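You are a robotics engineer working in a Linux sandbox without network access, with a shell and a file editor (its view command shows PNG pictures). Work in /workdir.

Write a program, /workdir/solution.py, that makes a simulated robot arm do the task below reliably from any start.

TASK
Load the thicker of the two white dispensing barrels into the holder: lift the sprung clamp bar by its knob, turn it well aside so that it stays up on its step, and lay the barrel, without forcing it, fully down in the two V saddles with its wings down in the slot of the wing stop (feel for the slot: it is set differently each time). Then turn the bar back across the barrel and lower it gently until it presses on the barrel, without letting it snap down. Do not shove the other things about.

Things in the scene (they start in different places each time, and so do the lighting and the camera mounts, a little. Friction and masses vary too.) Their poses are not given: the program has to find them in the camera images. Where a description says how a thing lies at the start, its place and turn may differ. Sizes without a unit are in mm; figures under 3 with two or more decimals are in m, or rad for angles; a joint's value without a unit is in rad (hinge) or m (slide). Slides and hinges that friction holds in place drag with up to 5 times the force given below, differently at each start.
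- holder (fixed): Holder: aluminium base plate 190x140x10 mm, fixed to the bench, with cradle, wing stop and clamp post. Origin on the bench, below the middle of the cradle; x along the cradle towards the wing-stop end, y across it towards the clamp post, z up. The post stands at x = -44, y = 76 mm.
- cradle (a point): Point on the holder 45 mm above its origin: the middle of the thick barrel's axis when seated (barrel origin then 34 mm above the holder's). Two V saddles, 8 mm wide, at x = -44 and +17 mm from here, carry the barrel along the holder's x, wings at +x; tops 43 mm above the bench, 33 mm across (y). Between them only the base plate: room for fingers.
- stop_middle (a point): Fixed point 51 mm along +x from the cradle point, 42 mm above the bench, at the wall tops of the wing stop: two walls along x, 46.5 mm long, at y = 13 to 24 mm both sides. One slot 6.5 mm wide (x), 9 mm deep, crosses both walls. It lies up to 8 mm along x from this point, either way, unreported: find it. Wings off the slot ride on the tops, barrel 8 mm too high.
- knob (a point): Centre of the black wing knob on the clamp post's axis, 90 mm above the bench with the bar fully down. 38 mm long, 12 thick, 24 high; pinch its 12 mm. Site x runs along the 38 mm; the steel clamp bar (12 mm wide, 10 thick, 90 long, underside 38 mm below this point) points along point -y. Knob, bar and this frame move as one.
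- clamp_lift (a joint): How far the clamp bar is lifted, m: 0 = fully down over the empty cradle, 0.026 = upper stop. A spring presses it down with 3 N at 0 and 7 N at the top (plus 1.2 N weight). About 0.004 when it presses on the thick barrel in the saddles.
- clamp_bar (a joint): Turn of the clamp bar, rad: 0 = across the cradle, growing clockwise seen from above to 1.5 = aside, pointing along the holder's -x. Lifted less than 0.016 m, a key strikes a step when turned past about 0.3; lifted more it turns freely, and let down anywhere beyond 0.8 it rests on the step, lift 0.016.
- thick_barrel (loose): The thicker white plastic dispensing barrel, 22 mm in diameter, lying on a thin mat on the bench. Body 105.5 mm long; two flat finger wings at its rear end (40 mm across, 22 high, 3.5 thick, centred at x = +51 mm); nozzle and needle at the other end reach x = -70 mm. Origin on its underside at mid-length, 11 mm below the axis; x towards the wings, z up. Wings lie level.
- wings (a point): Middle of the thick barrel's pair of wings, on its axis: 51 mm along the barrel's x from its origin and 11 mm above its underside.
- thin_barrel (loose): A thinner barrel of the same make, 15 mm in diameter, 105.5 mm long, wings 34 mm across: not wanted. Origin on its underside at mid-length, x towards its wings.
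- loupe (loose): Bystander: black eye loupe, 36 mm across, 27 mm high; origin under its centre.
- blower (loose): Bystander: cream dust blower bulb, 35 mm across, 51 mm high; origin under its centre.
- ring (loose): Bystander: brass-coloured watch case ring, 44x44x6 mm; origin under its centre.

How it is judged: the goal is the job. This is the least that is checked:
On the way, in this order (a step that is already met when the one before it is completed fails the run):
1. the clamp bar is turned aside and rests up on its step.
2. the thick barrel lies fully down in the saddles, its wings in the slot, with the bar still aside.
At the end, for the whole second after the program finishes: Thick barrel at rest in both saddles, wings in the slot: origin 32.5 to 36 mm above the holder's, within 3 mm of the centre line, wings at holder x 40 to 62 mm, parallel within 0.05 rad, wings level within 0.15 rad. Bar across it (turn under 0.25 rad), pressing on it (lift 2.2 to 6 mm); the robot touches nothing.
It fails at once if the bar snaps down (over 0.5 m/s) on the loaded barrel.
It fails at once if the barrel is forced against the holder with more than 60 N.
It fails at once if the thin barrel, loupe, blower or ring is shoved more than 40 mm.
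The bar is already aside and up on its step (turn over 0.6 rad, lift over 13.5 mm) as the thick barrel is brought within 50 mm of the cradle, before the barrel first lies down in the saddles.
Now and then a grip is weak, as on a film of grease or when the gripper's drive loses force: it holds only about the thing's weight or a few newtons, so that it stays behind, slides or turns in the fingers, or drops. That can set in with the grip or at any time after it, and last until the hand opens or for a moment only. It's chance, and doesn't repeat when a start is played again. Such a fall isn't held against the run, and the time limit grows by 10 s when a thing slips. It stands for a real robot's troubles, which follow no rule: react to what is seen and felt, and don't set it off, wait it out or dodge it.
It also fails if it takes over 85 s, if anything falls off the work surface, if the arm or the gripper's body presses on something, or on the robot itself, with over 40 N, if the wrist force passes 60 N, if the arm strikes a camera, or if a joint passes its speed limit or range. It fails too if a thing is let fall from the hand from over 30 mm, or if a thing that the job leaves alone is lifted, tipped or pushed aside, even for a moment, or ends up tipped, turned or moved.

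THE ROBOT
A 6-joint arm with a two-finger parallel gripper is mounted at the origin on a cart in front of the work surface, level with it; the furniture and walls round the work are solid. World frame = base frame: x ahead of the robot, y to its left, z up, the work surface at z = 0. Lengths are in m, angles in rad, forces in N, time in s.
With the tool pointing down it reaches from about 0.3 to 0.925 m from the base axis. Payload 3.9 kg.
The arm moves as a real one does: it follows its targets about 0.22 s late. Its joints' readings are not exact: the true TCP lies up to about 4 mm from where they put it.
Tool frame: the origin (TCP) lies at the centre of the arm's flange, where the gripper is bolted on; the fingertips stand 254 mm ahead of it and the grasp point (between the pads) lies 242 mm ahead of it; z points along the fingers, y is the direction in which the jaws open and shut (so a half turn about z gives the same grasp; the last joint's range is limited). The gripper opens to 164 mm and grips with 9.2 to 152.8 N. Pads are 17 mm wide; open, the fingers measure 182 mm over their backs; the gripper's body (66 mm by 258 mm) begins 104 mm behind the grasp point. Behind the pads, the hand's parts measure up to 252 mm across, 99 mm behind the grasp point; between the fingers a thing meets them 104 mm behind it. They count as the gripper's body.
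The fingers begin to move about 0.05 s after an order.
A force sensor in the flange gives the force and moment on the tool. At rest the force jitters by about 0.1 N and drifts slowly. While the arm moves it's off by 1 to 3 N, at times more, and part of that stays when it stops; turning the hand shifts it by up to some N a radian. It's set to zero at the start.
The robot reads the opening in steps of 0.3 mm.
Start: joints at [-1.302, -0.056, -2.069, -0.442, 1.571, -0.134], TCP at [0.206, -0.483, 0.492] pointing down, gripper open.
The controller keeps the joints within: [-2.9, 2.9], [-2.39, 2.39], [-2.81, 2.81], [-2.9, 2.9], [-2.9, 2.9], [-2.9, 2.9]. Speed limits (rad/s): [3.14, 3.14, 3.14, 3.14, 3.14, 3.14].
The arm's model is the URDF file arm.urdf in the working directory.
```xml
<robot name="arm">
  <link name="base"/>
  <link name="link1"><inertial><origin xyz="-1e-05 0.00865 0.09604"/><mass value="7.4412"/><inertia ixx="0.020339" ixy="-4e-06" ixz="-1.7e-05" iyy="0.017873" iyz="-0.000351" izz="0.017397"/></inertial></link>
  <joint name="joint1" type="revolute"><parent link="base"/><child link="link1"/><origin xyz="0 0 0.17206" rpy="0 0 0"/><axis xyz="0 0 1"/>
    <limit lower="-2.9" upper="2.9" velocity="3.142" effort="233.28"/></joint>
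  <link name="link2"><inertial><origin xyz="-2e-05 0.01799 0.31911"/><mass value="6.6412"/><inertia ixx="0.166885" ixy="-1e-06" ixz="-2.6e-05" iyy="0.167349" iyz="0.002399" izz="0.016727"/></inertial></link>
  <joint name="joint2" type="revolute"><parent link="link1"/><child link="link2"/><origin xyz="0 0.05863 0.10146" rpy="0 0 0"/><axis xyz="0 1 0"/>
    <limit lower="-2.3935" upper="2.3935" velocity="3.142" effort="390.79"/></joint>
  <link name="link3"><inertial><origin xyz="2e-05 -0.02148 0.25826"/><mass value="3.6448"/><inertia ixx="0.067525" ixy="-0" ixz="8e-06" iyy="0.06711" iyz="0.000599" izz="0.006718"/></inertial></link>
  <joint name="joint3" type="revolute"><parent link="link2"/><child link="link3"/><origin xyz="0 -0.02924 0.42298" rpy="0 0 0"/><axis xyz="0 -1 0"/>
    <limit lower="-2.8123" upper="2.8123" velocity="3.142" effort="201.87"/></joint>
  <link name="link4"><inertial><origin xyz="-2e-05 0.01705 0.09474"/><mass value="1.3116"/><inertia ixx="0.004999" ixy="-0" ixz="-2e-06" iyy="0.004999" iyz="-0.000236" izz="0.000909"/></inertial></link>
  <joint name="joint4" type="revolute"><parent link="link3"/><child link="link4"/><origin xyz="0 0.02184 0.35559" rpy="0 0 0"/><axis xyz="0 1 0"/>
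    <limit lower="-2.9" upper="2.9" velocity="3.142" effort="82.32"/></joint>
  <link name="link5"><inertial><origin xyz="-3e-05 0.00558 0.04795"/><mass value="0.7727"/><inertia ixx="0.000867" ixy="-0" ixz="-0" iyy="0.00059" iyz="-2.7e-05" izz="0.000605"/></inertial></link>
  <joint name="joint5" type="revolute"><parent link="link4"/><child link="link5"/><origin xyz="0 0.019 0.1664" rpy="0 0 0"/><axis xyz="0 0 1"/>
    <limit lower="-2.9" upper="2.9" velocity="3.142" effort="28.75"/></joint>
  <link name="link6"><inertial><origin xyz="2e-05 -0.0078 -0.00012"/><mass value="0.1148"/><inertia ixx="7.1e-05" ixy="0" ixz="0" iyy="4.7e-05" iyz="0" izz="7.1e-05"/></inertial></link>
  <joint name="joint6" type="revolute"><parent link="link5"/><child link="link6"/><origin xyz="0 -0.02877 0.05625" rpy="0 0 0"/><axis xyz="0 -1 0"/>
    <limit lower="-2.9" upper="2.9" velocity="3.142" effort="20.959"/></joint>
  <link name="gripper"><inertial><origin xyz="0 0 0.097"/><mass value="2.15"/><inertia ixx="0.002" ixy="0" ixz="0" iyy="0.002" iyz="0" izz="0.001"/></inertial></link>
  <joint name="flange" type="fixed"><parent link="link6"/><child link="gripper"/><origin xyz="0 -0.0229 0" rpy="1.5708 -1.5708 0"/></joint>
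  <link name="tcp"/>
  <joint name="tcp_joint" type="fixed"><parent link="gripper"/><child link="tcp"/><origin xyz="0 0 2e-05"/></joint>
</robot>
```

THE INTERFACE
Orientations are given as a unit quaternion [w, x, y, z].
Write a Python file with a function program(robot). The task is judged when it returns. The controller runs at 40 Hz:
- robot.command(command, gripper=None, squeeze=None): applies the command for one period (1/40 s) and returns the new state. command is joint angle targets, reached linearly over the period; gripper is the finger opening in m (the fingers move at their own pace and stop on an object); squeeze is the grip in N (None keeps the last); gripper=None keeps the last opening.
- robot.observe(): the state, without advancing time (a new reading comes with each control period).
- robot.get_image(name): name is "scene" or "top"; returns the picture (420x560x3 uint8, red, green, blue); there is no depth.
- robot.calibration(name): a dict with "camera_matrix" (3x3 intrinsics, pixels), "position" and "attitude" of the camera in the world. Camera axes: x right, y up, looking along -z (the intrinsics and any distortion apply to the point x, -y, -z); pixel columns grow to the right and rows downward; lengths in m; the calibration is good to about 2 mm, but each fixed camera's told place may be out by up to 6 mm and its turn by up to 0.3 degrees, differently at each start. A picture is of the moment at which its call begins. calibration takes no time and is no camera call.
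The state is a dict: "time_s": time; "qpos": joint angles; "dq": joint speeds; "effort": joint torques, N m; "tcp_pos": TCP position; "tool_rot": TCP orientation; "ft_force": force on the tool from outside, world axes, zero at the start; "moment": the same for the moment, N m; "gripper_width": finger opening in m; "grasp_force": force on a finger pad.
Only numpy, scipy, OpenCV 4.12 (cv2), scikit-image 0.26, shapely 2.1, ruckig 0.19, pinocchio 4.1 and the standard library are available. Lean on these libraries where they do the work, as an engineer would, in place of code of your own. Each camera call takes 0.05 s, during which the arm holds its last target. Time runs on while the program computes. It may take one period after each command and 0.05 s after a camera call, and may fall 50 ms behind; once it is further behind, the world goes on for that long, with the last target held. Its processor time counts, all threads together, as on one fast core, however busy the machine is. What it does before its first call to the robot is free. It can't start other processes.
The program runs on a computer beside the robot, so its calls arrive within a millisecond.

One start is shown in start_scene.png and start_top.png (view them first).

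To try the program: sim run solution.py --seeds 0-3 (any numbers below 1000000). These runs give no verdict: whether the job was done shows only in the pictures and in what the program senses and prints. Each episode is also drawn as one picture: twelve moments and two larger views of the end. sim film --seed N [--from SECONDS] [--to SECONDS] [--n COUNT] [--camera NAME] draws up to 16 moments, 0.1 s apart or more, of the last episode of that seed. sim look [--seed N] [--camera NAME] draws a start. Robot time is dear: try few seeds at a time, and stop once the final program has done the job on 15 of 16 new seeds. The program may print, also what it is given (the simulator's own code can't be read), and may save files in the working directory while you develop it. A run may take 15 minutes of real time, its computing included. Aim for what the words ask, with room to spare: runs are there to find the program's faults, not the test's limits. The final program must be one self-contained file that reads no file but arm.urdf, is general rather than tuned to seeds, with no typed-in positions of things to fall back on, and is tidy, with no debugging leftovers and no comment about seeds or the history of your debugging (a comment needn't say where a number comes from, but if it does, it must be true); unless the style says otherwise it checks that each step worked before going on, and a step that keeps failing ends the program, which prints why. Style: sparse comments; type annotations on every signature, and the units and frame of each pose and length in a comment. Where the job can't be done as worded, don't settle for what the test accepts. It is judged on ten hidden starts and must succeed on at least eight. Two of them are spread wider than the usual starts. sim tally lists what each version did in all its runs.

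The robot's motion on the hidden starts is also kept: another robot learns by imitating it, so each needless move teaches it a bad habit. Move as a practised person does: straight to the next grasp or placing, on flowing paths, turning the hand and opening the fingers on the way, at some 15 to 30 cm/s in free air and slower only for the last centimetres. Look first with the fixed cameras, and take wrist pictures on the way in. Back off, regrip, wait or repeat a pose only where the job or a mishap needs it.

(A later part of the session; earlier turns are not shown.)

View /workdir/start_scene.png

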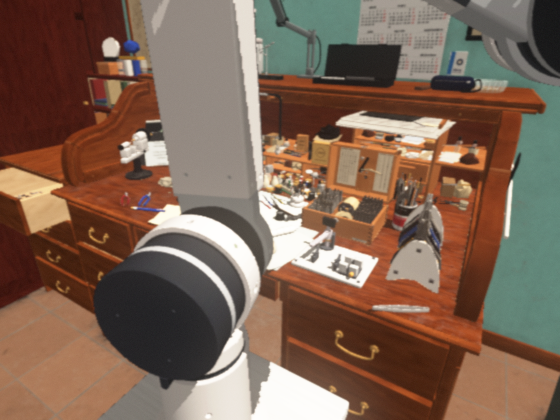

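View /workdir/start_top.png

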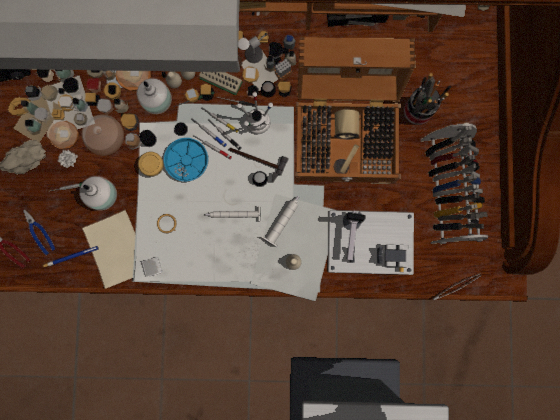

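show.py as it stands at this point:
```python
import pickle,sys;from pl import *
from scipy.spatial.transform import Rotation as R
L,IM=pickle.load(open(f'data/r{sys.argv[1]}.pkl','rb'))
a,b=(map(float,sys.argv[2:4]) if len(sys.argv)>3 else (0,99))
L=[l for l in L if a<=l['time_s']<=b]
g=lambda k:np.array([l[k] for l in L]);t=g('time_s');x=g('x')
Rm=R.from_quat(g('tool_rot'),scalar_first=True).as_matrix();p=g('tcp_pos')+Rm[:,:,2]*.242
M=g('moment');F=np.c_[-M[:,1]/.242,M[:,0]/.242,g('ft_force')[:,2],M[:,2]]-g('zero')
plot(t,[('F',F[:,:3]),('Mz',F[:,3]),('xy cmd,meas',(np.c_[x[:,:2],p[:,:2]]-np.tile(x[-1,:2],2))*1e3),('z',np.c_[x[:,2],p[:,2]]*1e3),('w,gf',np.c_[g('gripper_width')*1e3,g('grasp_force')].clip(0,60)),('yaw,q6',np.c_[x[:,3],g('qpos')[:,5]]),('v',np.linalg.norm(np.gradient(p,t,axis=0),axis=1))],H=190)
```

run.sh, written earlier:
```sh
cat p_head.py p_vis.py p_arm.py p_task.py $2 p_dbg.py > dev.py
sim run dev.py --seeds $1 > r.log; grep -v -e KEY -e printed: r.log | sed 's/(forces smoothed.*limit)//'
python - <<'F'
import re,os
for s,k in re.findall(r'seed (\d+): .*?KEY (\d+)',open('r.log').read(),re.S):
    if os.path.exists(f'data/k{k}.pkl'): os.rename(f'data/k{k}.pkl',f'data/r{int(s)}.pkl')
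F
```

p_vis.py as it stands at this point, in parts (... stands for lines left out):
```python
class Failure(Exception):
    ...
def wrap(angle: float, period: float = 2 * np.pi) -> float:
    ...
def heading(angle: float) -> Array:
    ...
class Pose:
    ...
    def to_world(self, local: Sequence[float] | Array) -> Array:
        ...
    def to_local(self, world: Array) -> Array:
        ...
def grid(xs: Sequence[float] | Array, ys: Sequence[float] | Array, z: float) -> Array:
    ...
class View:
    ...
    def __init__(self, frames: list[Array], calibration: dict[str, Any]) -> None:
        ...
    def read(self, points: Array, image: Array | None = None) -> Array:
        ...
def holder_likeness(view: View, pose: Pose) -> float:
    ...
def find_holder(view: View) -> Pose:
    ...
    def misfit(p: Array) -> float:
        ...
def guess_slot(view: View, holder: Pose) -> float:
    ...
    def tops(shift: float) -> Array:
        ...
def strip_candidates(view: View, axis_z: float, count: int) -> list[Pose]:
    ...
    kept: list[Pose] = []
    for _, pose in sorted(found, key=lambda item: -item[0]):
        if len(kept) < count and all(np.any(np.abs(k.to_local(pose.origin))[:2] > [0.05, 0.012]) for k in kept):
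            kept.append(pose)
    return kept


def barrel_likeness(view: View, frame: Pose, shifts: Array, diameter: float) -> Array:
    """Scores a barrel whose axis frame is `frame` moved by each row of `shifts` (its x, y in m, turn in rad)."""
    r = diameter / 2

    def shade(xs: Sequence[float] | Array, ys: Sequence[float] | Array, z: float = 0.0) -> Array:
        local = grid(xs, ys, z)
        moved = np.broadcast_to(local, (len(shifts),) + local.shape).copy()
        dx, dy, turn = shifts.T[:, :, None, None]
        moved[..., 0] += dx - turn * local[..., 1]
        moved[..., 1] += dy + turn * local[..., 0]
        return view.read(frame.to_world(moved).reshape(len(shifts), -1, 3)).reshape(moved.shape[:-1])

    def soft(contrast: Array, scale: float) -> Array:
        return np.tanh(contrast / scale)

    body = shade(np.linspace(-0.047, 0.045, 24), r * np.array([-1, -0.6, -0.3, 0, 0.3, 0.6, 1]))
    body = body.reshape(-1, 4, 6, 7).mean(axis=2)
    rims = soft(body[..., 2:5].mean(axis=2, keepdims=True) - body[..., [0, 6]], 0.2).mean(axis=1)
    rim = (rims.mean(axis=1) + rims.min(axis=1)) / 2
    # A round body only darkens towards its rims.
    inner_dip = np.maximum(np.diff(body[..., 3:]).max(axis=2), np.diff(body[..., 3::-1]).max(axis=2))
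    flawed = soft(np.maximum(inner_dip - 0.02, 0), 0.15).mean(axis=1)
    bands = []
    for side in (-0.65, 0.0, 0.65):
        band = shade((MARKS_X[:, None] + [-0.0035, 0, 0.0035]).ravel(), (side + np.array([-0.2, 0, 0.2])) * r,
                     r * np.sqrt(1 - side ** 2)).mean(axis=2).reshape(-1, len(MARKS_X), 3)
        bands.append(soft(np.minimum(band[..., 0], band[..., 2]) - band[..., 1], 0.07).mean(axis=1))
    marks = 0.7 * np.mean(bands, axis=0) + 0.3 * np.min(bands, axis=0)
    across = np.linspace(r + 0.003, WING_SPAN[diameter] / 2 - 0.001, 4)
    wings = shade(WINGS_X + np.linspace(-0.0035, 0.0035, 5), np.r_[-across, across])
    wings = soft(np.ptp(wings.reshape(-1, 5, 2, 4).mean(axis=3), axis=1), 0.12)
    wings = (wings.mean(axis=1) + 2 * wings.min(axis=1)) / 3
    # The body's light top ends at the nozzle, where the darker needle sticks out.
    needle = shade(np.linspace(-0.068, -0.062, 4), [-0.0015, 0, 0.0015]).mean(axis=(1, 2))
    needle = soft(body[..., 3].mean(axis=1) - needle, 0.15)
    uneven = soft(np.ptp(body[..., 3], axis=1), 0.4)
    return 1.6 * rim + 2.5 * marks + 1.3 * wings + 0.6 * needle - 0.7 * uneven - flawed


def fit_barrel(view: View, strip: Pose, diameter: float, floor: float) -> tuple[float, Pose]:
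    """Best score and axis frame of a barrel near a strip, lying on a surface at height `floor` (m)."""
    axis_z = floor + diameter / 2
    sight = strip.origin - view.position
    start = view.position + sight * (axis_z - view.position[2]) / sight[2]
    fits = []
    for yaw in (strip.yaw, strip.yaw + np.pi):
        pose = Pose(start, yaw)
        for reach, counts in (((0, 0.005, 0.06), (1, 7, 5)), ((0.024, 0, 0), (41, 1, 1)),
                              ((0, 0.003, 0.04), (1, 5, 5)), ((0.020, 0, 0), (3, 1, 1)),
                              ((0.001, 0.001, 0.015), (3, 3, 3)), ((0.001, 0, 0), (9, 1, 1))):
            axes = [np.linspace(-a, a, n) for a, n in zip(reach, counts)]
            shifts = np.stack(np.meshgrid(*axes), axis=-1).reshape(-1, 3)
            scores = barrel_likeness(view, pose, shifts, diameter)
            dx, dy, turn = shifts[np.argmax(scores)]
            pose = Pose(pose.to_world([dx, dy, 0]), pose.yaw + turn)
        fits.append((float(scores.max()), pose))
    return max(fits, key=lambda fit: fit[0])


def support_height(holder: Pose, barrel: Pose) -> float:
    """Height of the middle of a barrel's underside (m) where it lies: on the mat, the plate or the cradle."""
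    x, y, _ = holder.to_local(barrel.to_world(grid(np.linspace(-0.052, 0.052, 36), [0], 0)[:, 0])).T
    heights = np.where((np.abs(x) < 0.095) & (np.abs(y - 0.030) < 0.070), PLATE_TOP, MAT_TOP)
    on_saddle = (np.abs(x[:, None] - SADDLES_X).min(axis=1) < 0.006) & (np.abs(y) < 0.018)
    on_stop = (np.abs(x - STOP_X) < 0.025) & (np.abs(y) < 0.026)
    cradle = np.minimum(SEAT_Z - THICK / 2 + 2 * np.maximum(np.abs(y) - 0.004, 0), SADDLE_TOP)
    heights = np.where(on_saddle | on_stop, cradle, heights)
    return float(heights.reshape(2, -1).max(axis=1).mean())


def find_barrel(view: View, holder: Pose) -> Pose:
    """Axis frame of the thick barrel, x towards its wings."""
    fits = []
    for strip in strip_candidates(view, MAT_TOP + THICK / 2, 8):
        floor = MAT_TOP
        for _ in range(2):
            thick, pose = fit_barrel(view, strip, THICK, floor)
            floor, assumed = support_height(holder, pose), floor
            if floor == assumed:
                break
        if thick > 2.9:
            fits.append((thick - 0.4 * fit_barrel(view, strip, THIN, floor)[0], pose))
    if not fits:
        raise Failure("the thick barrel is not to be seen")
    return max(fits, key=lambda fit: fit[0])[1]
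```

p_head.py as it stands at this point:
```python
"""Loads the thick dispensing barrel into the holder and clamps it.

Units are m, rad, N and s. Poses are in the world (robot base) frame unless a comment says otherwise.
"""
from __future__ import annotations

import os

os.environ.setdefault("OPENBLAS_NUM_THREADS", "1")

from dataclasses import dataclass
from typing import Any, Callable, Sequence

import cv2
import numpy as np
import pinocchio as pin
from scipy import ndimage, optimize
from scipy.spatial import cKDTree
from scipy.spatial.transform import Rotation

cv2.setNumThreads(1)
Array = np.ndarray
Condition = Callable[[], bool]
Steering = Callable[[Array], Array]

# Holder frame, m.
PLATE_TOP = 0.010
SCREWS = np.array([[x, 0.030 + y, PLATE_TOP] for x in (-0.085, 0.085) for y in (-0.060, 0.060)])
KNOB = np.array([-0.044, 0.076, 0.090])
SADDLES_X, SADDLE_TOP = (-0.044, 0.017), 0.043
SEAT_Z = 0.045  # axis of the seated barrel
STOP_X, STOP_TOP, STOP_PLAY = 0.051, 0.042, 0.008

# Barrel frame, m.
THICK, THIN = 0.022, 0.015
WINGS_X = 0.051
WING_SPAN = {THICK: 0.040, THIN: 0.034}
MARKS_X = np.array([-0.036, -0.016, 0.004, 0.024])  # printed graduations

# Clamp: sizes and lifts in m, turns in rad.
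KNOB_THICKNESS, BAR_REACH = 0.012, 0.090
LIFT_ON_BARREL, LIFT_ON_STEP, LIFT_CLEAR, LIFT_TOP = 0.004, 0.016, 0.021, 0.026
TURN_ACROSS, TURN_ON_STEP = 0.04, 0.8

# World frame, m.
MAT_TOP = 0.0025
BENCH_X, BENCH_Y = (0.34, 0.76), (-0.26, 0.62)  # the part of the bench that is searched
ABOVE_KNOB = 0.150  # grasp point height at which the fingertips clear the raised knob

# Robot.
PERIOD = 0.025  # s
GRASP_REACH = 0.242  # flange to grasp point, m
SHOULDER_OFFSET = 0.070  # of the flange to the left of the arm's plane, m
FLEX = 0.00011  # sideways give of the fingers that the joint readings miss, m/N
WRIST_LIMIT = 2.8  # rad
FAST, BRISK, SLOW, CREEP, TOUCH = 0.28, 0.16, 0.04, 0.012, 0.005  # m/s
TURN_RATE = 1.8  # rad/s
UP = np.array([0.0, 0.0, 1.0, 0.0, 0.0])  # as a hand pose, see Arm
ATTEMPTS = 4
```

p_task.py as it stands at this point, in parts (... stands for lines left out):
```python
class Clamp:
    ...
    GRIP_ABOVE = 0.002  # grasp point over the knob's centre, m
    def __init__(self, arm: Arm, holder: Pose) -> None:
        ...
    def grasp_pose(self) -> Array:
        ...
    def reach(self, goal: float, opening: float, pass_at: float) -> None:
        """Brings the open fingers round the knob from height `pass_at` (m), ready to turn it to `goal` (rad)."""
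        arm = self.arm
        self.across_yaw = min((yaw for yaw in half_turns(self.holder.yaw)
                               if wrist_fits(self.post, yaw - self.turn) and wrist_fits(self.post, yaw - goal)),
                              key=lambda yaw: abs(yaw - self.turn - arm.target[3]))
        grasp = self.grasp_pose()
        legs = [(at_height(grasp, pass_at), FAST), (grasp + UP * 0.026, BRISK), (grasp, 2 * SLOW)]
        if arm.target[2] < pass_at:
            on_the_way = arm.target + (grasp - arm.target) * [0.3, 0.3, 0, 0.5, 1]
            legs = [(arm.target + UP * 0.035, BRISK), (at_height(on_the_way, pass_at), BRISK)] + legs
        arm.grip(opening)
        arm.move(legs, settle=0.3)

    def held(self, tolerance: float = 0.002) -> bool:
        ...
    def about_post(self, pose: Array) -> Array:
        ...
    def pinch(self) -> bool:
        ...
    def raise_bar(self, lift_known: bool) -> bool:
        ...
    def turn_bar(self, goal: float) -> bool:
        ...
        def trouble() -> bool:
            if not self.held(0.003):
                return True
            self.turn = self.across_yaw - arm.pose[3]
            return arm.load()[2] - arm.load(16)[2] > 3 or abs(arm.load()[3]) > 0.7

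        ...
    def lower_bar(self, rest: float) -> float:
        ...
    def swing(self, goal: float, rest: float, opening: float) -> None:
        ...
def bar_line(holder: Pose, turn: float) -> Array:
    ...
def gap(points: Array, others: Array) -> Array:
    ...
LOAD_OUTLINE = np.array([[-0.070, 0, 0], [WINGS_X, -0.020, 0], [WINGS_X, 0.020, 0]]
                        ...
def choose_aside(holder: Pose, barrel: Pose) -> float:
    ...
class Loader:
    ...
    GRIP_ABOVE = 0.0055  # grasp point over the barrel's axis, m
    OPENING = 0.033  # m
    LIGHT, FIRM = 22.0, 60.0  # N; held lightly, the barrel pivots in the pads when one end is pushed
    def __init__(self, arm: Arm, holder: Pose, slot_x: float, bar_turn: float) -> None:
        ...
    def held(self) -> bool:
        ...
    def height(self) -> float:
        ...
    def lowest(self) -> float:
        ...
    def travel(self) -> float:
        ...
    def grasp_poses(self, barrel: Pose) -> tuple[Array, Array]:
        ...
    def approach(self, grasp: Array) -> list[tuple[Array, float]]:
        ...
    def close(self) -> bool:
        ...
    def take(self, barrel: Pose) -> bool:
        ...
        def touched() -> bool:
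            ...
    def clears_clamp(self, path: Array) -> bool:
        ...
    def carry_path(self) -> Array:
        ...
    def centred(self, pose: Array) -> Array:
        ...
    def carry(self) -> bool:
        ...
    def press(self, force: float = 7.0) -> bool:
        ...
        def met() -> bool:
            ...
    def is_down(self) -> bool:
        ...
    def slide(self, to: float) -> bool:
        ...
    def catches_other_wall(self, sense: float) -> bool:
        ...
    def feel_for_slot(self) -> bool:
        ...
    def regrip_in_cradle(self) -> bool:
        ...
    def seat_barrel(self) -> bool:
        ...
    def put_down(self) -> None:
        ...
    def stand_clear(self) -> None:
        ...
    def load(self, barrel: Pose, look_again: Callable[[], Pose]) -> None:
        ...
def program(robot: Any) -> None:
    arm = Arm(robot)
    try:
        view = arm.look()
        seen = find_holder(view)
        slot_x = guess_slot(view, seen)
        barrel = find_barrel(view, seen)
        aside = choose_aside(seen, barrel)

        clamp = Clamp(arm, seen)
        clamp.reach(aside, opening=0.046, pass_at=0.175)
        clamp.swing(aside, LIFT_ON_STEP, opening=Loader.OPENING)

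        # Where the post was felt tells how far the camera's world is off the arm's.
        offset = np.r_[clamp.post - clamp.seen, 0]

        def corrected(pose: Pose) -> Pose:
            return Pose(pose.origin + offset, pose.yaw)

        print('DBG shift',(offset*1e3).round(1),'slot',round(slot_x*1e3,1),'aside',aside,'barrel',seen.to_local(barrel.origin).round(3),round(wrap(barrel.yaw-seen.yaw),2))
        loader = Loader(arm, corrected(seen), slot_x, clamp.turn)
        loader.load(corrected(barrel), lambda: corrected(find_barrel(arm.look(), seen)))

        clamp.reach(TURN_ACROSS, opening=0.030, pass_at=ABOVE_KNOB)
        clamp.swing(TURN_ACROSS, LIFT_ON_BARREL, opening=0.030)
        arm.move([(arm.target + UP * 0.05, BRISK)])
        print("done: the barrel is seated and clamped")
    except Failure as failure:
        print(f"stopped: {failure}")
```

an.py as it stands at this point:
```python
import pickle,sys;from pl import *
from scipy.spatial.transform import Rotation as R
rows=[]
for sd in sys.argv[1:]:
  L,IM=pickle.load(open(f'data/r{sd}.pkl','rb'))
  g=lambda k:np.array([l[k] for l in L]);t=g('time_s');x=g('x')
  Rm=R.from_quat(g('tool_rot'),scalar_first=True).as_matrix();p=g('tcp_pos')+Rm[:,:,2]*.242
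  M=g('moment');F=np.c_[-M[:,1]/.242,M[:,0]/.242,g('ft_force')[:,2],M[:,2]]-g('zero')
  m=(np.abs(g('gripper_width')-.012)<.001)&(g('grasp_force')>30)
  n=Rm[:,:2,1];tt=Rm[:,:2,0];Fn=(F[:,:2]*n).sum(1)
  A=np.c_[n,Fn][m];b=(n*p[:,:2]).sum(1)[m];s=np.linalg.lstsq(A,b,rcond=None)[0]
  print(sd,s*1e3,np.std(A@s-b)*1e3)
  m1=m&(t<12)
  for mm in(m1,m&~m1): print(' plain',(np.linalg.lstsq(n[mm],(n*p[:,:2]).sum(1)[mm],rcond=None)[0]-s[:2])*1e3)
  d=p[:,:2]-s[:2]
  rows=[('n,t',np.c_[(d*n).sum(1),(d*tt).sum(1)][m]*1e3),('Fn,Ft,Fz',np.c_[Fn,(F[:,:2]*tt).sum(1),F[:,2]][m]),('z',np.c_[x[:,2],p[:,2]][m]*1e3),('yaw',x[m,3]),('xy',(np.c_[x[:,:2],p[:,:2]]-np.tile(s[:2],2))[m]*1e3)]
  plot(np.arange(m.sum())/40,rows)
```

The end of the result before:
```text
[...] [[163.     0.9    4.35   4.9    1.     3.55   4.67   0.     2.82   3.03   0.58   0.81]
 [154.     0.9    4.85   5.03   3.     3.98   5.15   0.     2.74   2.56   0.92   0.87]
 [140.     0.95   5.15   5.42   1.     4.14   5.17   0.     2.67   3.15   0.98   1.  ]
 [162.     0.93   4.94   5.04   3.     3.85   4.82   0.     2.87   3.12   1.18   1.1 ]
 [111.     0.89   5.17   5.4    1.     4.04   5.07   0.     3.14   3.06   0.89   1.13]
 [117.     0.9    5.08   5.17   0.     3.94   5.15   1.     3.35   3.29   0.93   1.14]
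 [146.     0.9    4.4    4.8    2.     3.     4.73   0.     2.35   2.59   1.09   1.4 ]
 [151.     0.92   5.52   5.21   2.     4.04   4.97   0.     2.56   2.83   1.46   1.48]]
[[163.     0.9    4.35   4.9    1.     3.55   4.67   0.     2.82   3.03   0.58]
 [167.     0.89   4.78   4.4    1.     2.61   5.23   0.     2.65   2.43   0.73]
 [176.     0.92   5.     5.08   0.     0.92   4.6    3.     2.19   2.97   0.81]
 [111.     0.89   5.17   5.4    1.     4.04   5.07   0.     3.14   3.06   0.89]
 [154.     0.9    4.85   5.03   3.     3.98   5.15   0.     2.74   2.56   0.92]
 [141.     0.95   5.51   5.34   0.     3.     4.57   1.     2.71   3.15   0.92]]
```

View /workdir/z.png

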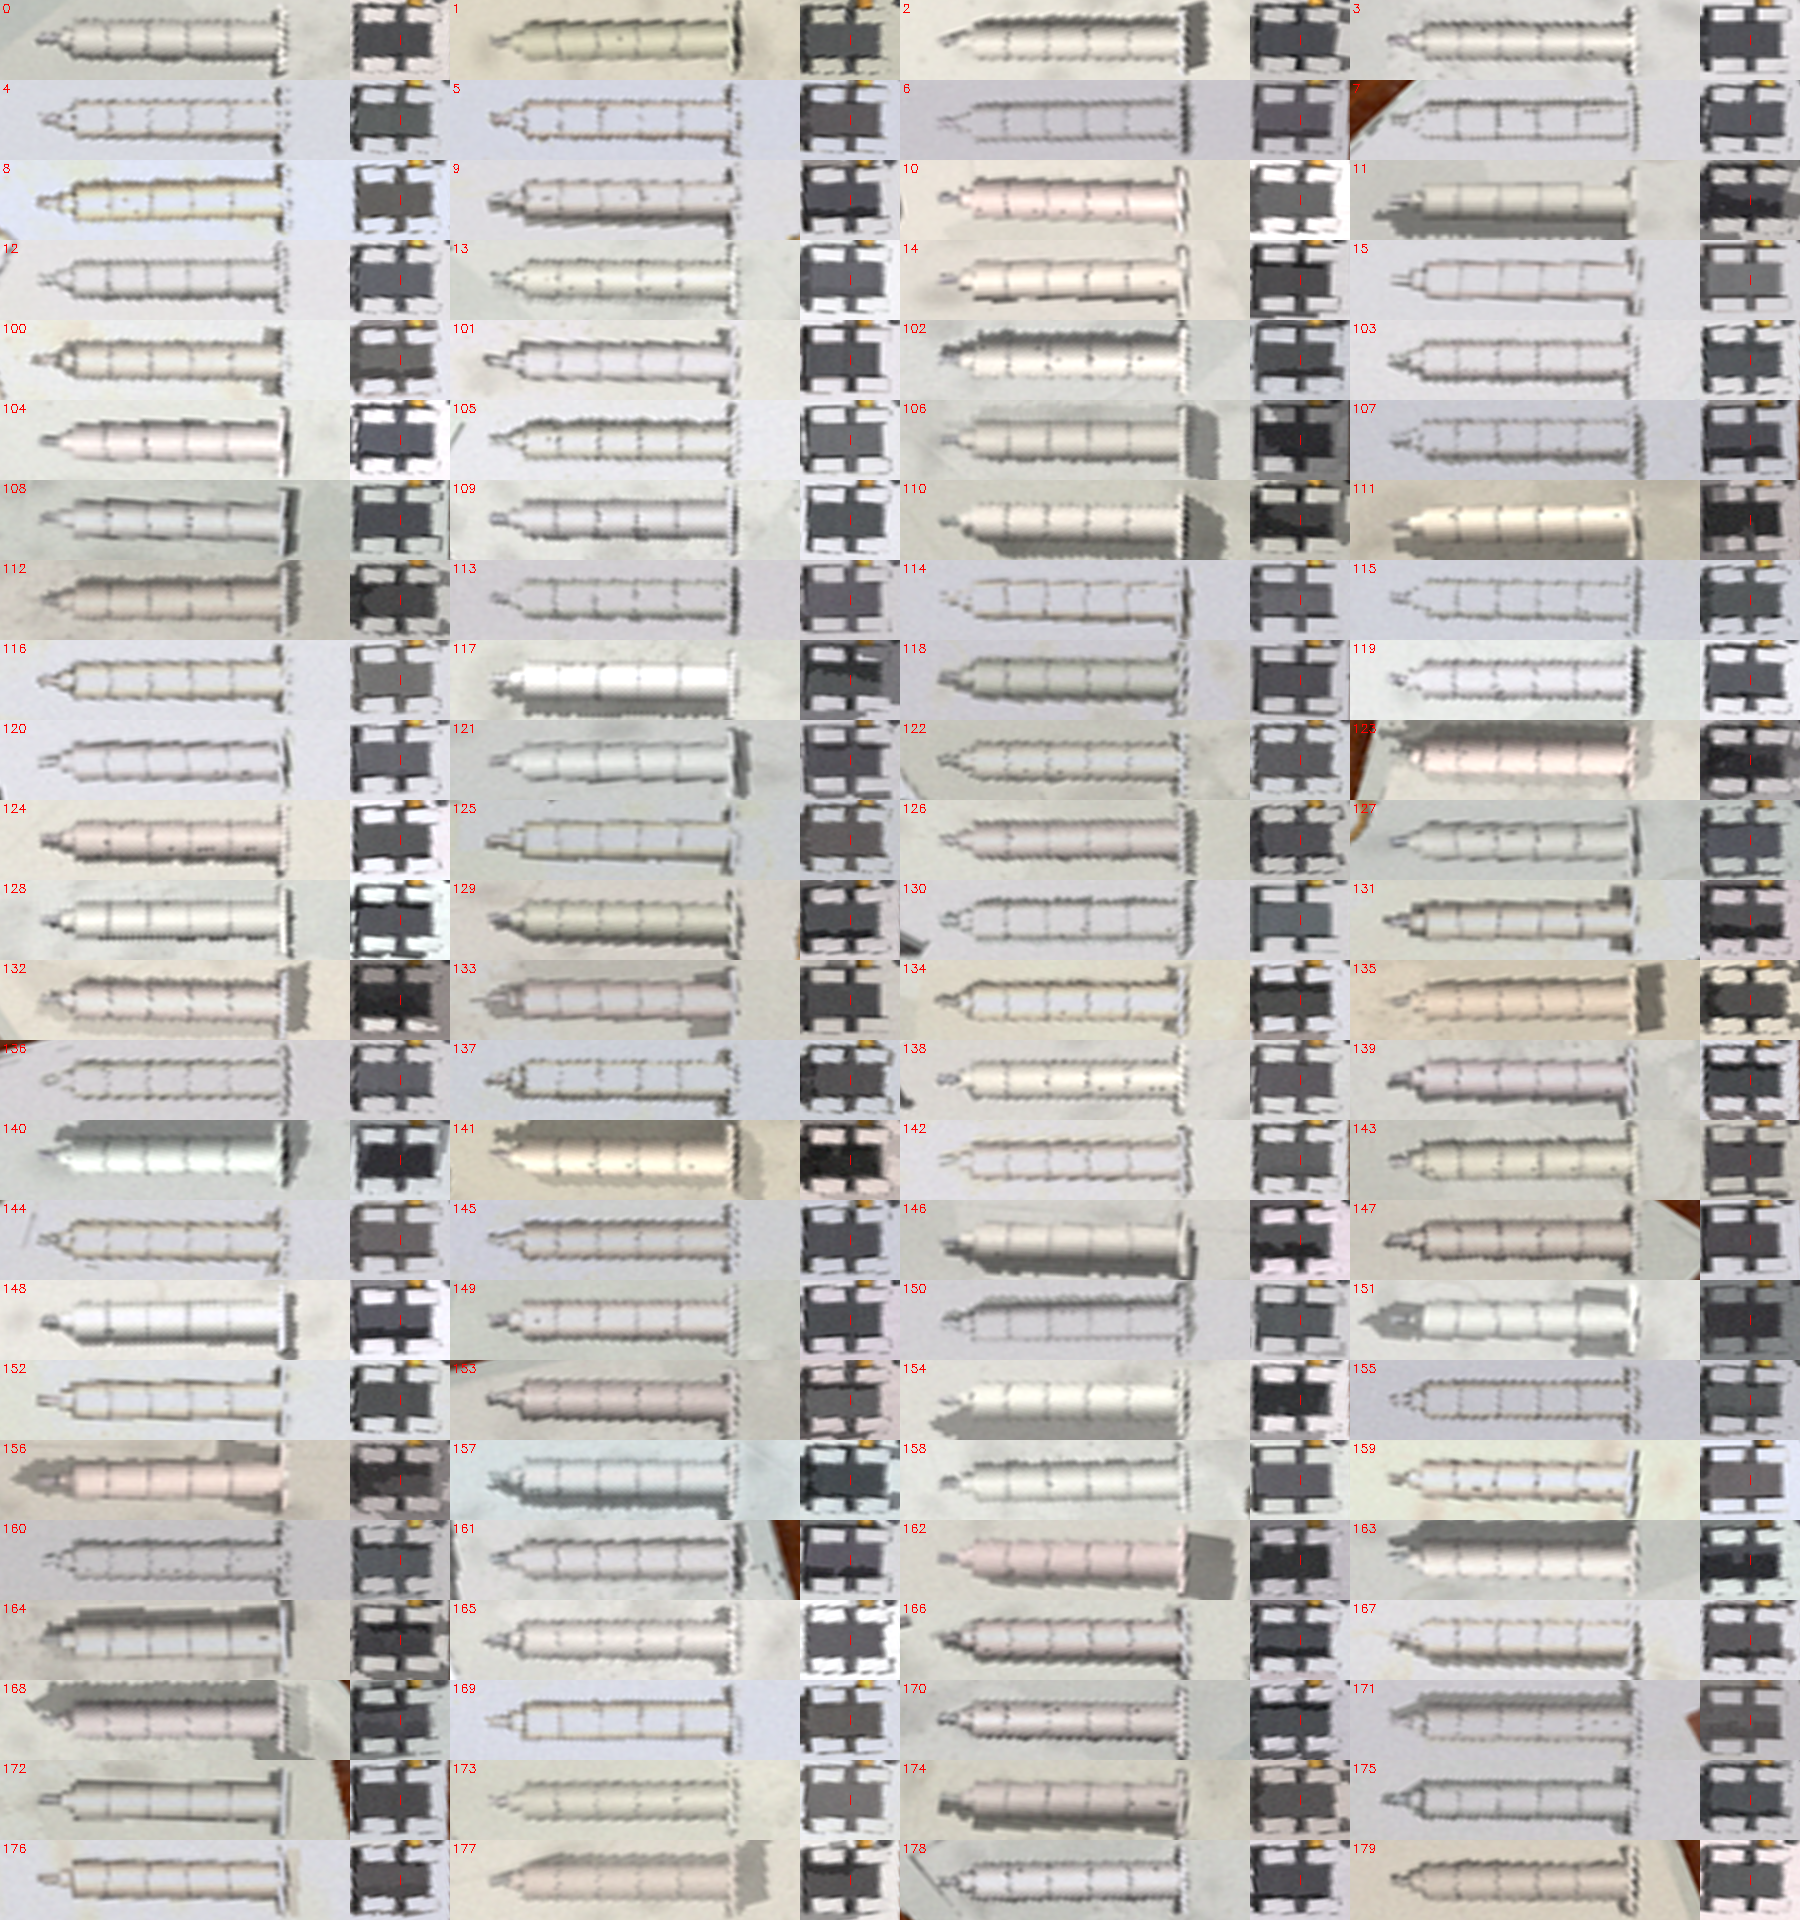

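```bash
cd /workdir; python - <<'E'
s=open('p_vis.py').read()
def sub(a,b):
    global s;assert a in s,a;s=s.replace(a,b)
sub("shifts: Array, diameter: float) -> Array:","shifts: Array) -> Array:")
sub('Scores a barrel whose axis frame is `frame` moved by each row of `shifts` (its x, y in m, turn in rad).','Scores the thick barrel at axis frame `frame` moved by each row of `shifts` (its x, y in m, turn in rad).')
sub("    r = diameter / 2\n","    r = THICK / 2\n")
sub("WING_SPAN[diameter] / 2","WING_SPAN / 2")
sub("strip: Pose, diameter: float, floor: float)","strip: Pose, floor: float)")
sub("floor + diameter / 2","floor + THICK / 2")
sub("axis frame of a barrel near","axis frame of the thick barrel near")
sub("pose, shifts, diameter)","pose, shifts)")
sub("(np.abs(x) < 0.095) & (np.abs(y - 0.030) < 0.070)","(np.abs(x) < 0.091) & (np.abs(y - 0.030) < 0.066)")
s=s[:s.index('def find_barrel')]+'''def find_barrel(view: View, holder: Pose, ignore: Sequence[Pose] = ()) -> tuple[Pose, list[Pose]]:
    """Axis frame of the thick barrel, x towards its wings, and the frames of the things that resemble it."""
    fits = []
    for strip in strip_candidates(view, MAT_TOP + THICK / 2, 8):
        score, pose = fit_barrel(view, strip, MAT_TOP)
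        floor = support_height(holder, pose)
        if floor > MAT_TOP:
            score, pose = fit_barrel(view, strip, floor)
        known = any(np.all(np.abs(other.to_local(pose.origin)) < [0.030, 0.006, 0.003])
                    and abs(wrap(other.yaw - pose.yaw, np.pi)) < 0.15 for other in ignore)
        if not known:
            fits.append((score, pose))
    fits.sort(key=lambda fit: -fit[0])
    if not fits or fits[0][0] < 3.5:
        raise Failure("the thick barrel is not to be seen")
    best = fits[0][1]
    return best, [pose for _, pose in fits[1:] if np.linalg.norm(pose.origin - best.origin) > 0.025]
'''
open('p_vis.py','w').write(s)
s=open('p_head.py').read()
sub("THICK, THIN = 0.022, 0.015\nWINGS_X = 0.051\nWING_SPAN = {THICK: 0.040, THIN: 0.034}\n","THICK = 0.022\nWINGS_X, WING_SPAN = 0.051, 0.040\n")
open('p_head.py','w').write(s)
s=open('p_task.py').read()
sub("barrel = find_barrel(view, seen)","barrel, lookalikes = find_barrel(view, seen)")
sub("find_barrel(arm.look(), seen))","find_barrel(arm.look(), seen, lookalikes)[0])")
sub("arm.move(legs, settle=0.3)","arm.move(legs)")
open('p_task.py','w').write(s)
E
cat > b6.py <<'E'
exec(open('lk.py').read())
import time
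for s in(2,5,7,8):
    L,IM=pickle.load(open(f'data/r{s}.pkl','rb'))
    v=View([i[2] for i in IM[:2]],IM[0][3]);t=time.process_time();h=find_holder(v);b,o=find_barrel(v,h);t=time.process_time()-t
    v=View([i[2] for i in IM[-2:]],IM[0][3]);b,_=find_barrel(v,h,o);print(s,t,h.to_local(b.origin).round(4),wrap(b.yaw-h.yaw),fit_barrel(v,b,b.origin[2]-.011)[0])
E
python b6.py; bash run.sh 20-27
```

```text
2 0.6465277799999999 [ 0.0003 -0.0003  0.045 ] 8.717660406531991e-05 5.678735733032227
5 0.7036023049999998 [-0.1785 -0.0161  0.0135] -3.0317728255488126 5.215102672576904
7 0.6562308739999998 [-0.0167  0.0011  0.0456] 0.048589199577431685 5.629878997802734
8 0.6443510330000004 [-0.0063 -0.0018  0.045 ] -0.05600122934783158 5.1351318359375
seed 20: ran (27.34 s, 0.62 s of it while the program computed)
  peaks : {'wrist_N': 14.85, 'joint_speed': 0.66}
    DBG rest 16.0 1.38 9.9167
    DBG shift [2.5 7.8 0. ] slot 55.0 aside 1.38 barrel [-0.209  0.119  0.014] -3.14
    DBG arch 0.115 5.325
    DBG contact -0.19 17.9167
    DBG seated -0.24 0.13 0.4 17.9417
    DBG rest 3.6 0.04 24.9167
    done: the barrel is seated and clamped
seed 21: ran (26.81 s, 0.61 s of it while the program computed)
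  peaks : {'wrist_N': 17.84, 'joint_speed': 0.64}
    DBG rest 16.0 1.38 9.7583
    DBG shift [-3.4 -5.   0. ] slot 53.8 aside 1.38 barrel [-0.274  0.016  0.014] -2.49
    DBG arch 0.092 5.05
    DBG contact -0.24 17.3583
    DBG seated -0.29 0.04 0.24 17.3833
    DBG rest 3.4 0.04 24.3833
    done: the barrel is seated and clamped
seed 22: ran (27.67 s, 0.59 s of it while the program computed)
  peaks : {'wrist_N': 11.94, 'joint_speed': 0.53}
    DBG rest 16.1 1.38 9.8167
    DBG shift [2.9 2.8 0. ] slot 50.0 aside 1.38 barrel [-0.355  0.004  0.014] 2.93
    DBG arch 0.092 5.425
    DBG contact -0.12 18.0667
    DBG seated -0.25 0.11 0.44 18.1167
    DBG rest 3.6 0.04 25.2417
    done: the barrel is seated and clamped
seed 23: ran (28.19 s, 0.42 s of it while the program computed)
  peaks : {'wrist_N': 14.23, 'joint_speed': 0.54}
    DBG rest 16.1 1.38 9.2917
    DBG shift [0.9 4.1 0. ] slot 53.5 aside 1.38 barrel [-0.356 -0.038  0.014] 1.46
    DBG arch 0.092 4.575
    DBG contact 6.39 15.9167
    DBG slid 0.004 False 2.8 4.02 17.7917
    DBG slid -0.004 False 0.97 3.59 18.1417
    DBG seated -0.82 3.18 0.21 18.6417
    DBG rest 3.5 0.04 25.7667
    done: the barrel is seated and clamped
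seed 24: ran (34.52 s, 0.87 s of it while the program computed)
  peaks : {'wrist_N': 17.48, 'joint_speed': 0.65}
    DBG rest 16.0 1.38 9.5
    DBG shift [ 6.7 -8.4  0. ] slot 51.8 aside 1.38 barrel [-0.36   0.017  0.014] -1.84
    DBG arch 0.092 4.575
    the barrel slipped on the way 13.35
    DBG again [-0.35665753  0.01542903  0.0135    ] -1.8389578721274447
    DBG arch 0.092 4.55
    DBG contact -0.18 25.0667
    DBG seated -0.24 0.05 0.19 25.0917
    DBG rest 3.4 0.04 32.0917
    done: the barrel is seated and clamped
seed 25: ran (26.62 s, 0.65 s of it while the program computed)
  peaks : {'wrist_N': 14.26, 'joint_speed': 0.75}
    DBG rest 16.0 1.38 9.85
    DBG shift [6.4 1.6 0. ] slot 43.0 aside 1.38 barrel [-0.346 -0.02   0.014] -2.21
    DBG arch 0.092 4.525
    DBG contact -0.21 17.2
    DBG seated -0.27 -0.01 0.21 17.225
    DBG rest 3.6 0.04 24.2
    done: the barrel is seated and clamped
seed 26: ran (26.99 s, 0.39 s of it while the program computed)
  peaks : {'wrist_N': 17.34, 'joint_speed': 0.66}
    DBG rest 16.1 1.38 9.5667
    DBG shift [ 7.5 -3.5  0. ] slot 54.0 aside 1.38 barrel [-0.32   0.097  0.014] -1.8
    DBG arch 0.115 4.775
    DBG contact -0.42 17.5667
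    DBG seated -0.42 0.07 0.23 17.5667
    DBG rest 3.4 0.04 24.5667
    done: the barrel is seated and clamped
seed 27: ran (26.45 s, 0.68 s of it while the program computed)
  peaks : {'wrist_N': 15.9, 'joint_speed': 0.75}
    DBG rest 15.9 1.38 9.75
    DBG shift [-2.8  3.   0. ] slot 45.0 aside 1.38 barrel [-0.325 -0.003  0.014] -2.12
    DBG arch 0.092 4.475
    DBG contact -0.42 17.025
    DBG seated -0.47 0.04 0.47 17.05
    DBG rest 3.6 0.04 24.025
    done: the barrel is seated and clamped
seed 20 drawn, picture: /workdir/pics/film_44_20.png
seed 21 drawn, picture: /workdir/pics/film_44_21.png
seed 22 drawn, picture: /workdir/pics/film_44_22.png
seed 23 drawn, picture: /workdir/pics/film_44_23.png
seed 24 drawn, picture: /workdir/pics/film_44_24.png
seed 25 drawn, picture: /workdir/pics/film_44_25.png
seed 26 drawn, picture: /workdir/pics/film_44_26.png
seed 27 drawn, picture: /workdir/pics/film_44_27.png
8 run
```

```bash
cd /workdir; cat > inj_knob.py <<'E'

_sw=Clamp.swing;_k=[0];_case=[]
_gs=guess_slot
def guess_slot(v,h):
    x=_gs(v,h);e={55.0:('lift',.5),50.0:(.15,'blip'),43.0:(.5,'lift')};_case.extend(e[min(e,key=lambda k:abs(k-x*1e3))]);print('case',_case);return x
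def swing(self,goal,rest,opening):
    c=_case[_k[0]];_k[0]+=1;arm=self.arm;st=arm.step;state=[0]
    def step(p):
        g=arm.squeeze>40 and arm.opening==0
        if state[0]==0 and g:
            if c=='lift': hit=arm.pose[2]-self.down_z-self.lift>.002 and self.down_z>0 and len(self.felt)-self.grip_began>10
            elif c=='blip': hit=self.turn<1.1
            else: hit=(self.turn>c) if goal>1 else (self.turn<c)
            if hit: state[0]=1;print('inject',c,arm.state['time_s'])
        if state[0]>0:
            if arm.opening>.02 or (c=='blip' and state[0]>3): state[0]=-1
            else:
                state[0]+=1;o=arm.opening;arm.opening=.0124;st(p);arm.opening=o;return
        st(p)
    arm.step=step;_sw(self,goal,rest,opening);arm.step=st
Clamp.swing=swing
E
bash run.sh 20,22,25 inj_knob.py
```

```text
seed 20: ran (30.79 s, 0.62 s of it while the program computed)
  peaks : {'wrist_N': 14.9, 'joint_speed': 0.66}
    case ['lift', 0.5]
    inject lift 6.2917
    the knob slipped as it was lifted; gripping again
    DBG rest 16.1 1.38 13.3917
    DBG shift [2.7 7.7 0. ] slot 55.0 aside 1.38 barrel [-0.209  0.119  0.014] -3.14
    DBG arch 0.115 5.325
    DBG contact -0.05 21.3417
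    DBG seated -0.11 0.05 0.28 21.3667
    inject 0.5 26.3917
    DBG rest 3.6 0.04 28.3667
    done: the barrel is seated and clamped
seed 22: ran (33.61 s, 0.56 s of it while the program computed)
  peaks : {'wrist_N': 21.86, 'joint_speed': 0.53}
    case [0.15, 'blip']
    inject 0.15 7.3833
    the bar slipped or was blocked as it was turned; gripping again
    DBG rest 15.9 1.379 15.9333
    DBG shift [3.  2.6 0. ] slot 50.0 aside 1.38 barrel [-0.355  0.004  0.014] 2.93
    DBG arch 0.092 5.425
    DBG contact -0.14 24.1333
    DBG seated -0.26 0.09 0.38 24.1833
    inject blip 28.6833
    DBG rest 4.8 0.04 31.1833
    done: the barrel is seated and clamped
seed 25: ran (34.43 s, 0.58 s of it while the program computed)
  peaks : {'wrist_N': 25.8, 'joint_speed': 0.75}
    case [0.5, 'lift']
    inject 0.5 7.7583
    the bar slipped or was blocked as it was turned; gripping again
    DBG rest 15.8 1.38 14.5083
    DBG shift [6.4 1.6 0. ] slot 43.0 aside 1.38 barrel [-0.346 -0.02   0.014] -2.21
    DBG arch 0.092 4.525
    DBG contact -0.22 21.9083
    DBG seated -0.28 -0.01 0.18 21.9333
    inject lift 25.3833
    the knob slipped as it was lifted; gripping again
    DBG rest 3.4 0.04 32.0083
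    done: the barrel is seated and clamped
seed 20 drawn, picture: /workdir/pics/film_47_20.png
seed 22 drawn, picture: /workdir/pics/film_47_22.png
seed 25 drawn, picture: /workdir/pics/film_47_25.png
3 run
```

```bash
cd /workdir; python - <<'E'
import pickle,numpy as np
from scipy.spatial.transform import Rotation as R
for sd in (1,3,4,5,6,7,8,9,10,12,21,23,24,26,27):
  L,IM=pickle.load(open(f'data/r{sd}.pkl','rb'))
  g=lambda k:np.array([l[k] for l in L]);x=g('x');t=g('time_s')
  Rm=R.from_quat(g('tool_rot'),scalar_first=True).as_matrix();p=g('tcp_pos')+Rm[:,:,2]*.242
  F=np.convolve(g('ft_force')[:,2]-g('zero')[:,2],np.ones(4)/4,'same')
  k=(np.abs(g('gripper_width')-.012)<.001)&(g('grasp_force')>30);m=k&(np.abs(np.gradient(x[:,3]))>1e-4)
  z0=p[np.argmax(k)+6,2];print(sd,F[m].max().round(1),F[m].min().round(1),'lift',((p[m,2]-z0).min()*1e3).round(1),((p[m,2]-z0).max()*1e3).round(1),'q6',np.abs(g('qpos')[:,5]).max().round(2))
E
python - <<'E'
s=open('/workdir/p_task.py').read()
a="            return arm.load()[2] - arm.load(16)[2] > 3 or abs(arm.load()[3]) > 0.7"
assert a in s
s=s.replace(a,"            pull, twist = arm.load()[2:]\n            return pull > min(-3.5, arm.load(16)[2] + 3) or abs(twist) > 0.7")
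open('/workdir/p_task.py','w').write(s)
E
sed -e "s/arm.opening=.0124/arm.opening=.0136/; s/55.0:('lift',.5)/55.0:(9,.55)/" inj_knob.py > inj2.py; cat >> inj2.py <<'E'
_c=Loader.carry;_n=[0]
def carry(self):
    _n[0]+=1
    if _n[0]>1: return _c(self)
    p=self.carry_path();self.arm.follow(p[:len(p)-int(np.argmax(p[::-1,2]>self.seat[2]+.025))]);return False
Loader.carry=carry
E
bash run.sh 20 inj2.py; python show.py 20
```

View /workdir/z.png

```text
1 -6.5 -8.5 lift 19.6 22.8 q6 2.75
3 -7.0 -8.8 lift 19.5 21.0 q6 1.59
4 -7.2 -8.6 lift 18.5 20.2 q6 1.74
5 -7.2 -8.7 lift 19.1 19.6 q6 1.8
6 -6.8 -9.0 lift 19.4 19.9 q6 1.65
7 -6.9 -8.6 lift 19.3 19.9 q6 1.84
8 -7.0 -8.9 lift 19.1 19.8 q6 1.57
9 -7.0 -8.7 lift 19.7 22.0 q6 2.78
10 -6.7 -8.8 lift 19.2 20.4 q6 1.35
12 -6.7 -8.3 lift 19.2 20.5 q6 1.7
21 -7.1 -9.1 lift 19.8 21.9 q6 1.63
23 -7.1 -8.9 lift 19.4 19.9 q6 1.66
24 -6.1 -8.6 lift 19.7 22.1 q6 1.72
26 -6.6 -8.6 lift 19.8 22.1 q6 2.77
27 -6.9 -8.6 lift 19.7 21.1 q6 1.56
seed 20: ran (48.47 s, 1.07 s of it while the program computed)
  peaks : {'wrist_N': 27.69, 'joint_speed': 0.66}
    case [9, 0.55]
    DBG rest 16.0 1.38 9.925
    DBG shift [2.5 7.8 0. ] slot 55.0 aside 1.38 barrel [-0.209  0.119  0.014] -3.14
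    the barrel slipped on the way 15.925
    DBG again [-0.20888718  0.119039    0.0135    ] -3.1361885956322055
    DBG arch 0.115 5.325
    DBG contact 10.93 31.8667
    DBG slid 0.004 False 0.65 0.05 34.2167
    DBG seated 0.65 0.05 0.34 34.2167
    inject 0.55 39.1917
    the bar slipped or was blocked as it was turned; gripping again
    DBG rest 3.3 0.04 46.0417
    done: the barrel is seated and clamped
seed 20 drawn, picture: /workdir/pics/film_48_20.png
1 run
```

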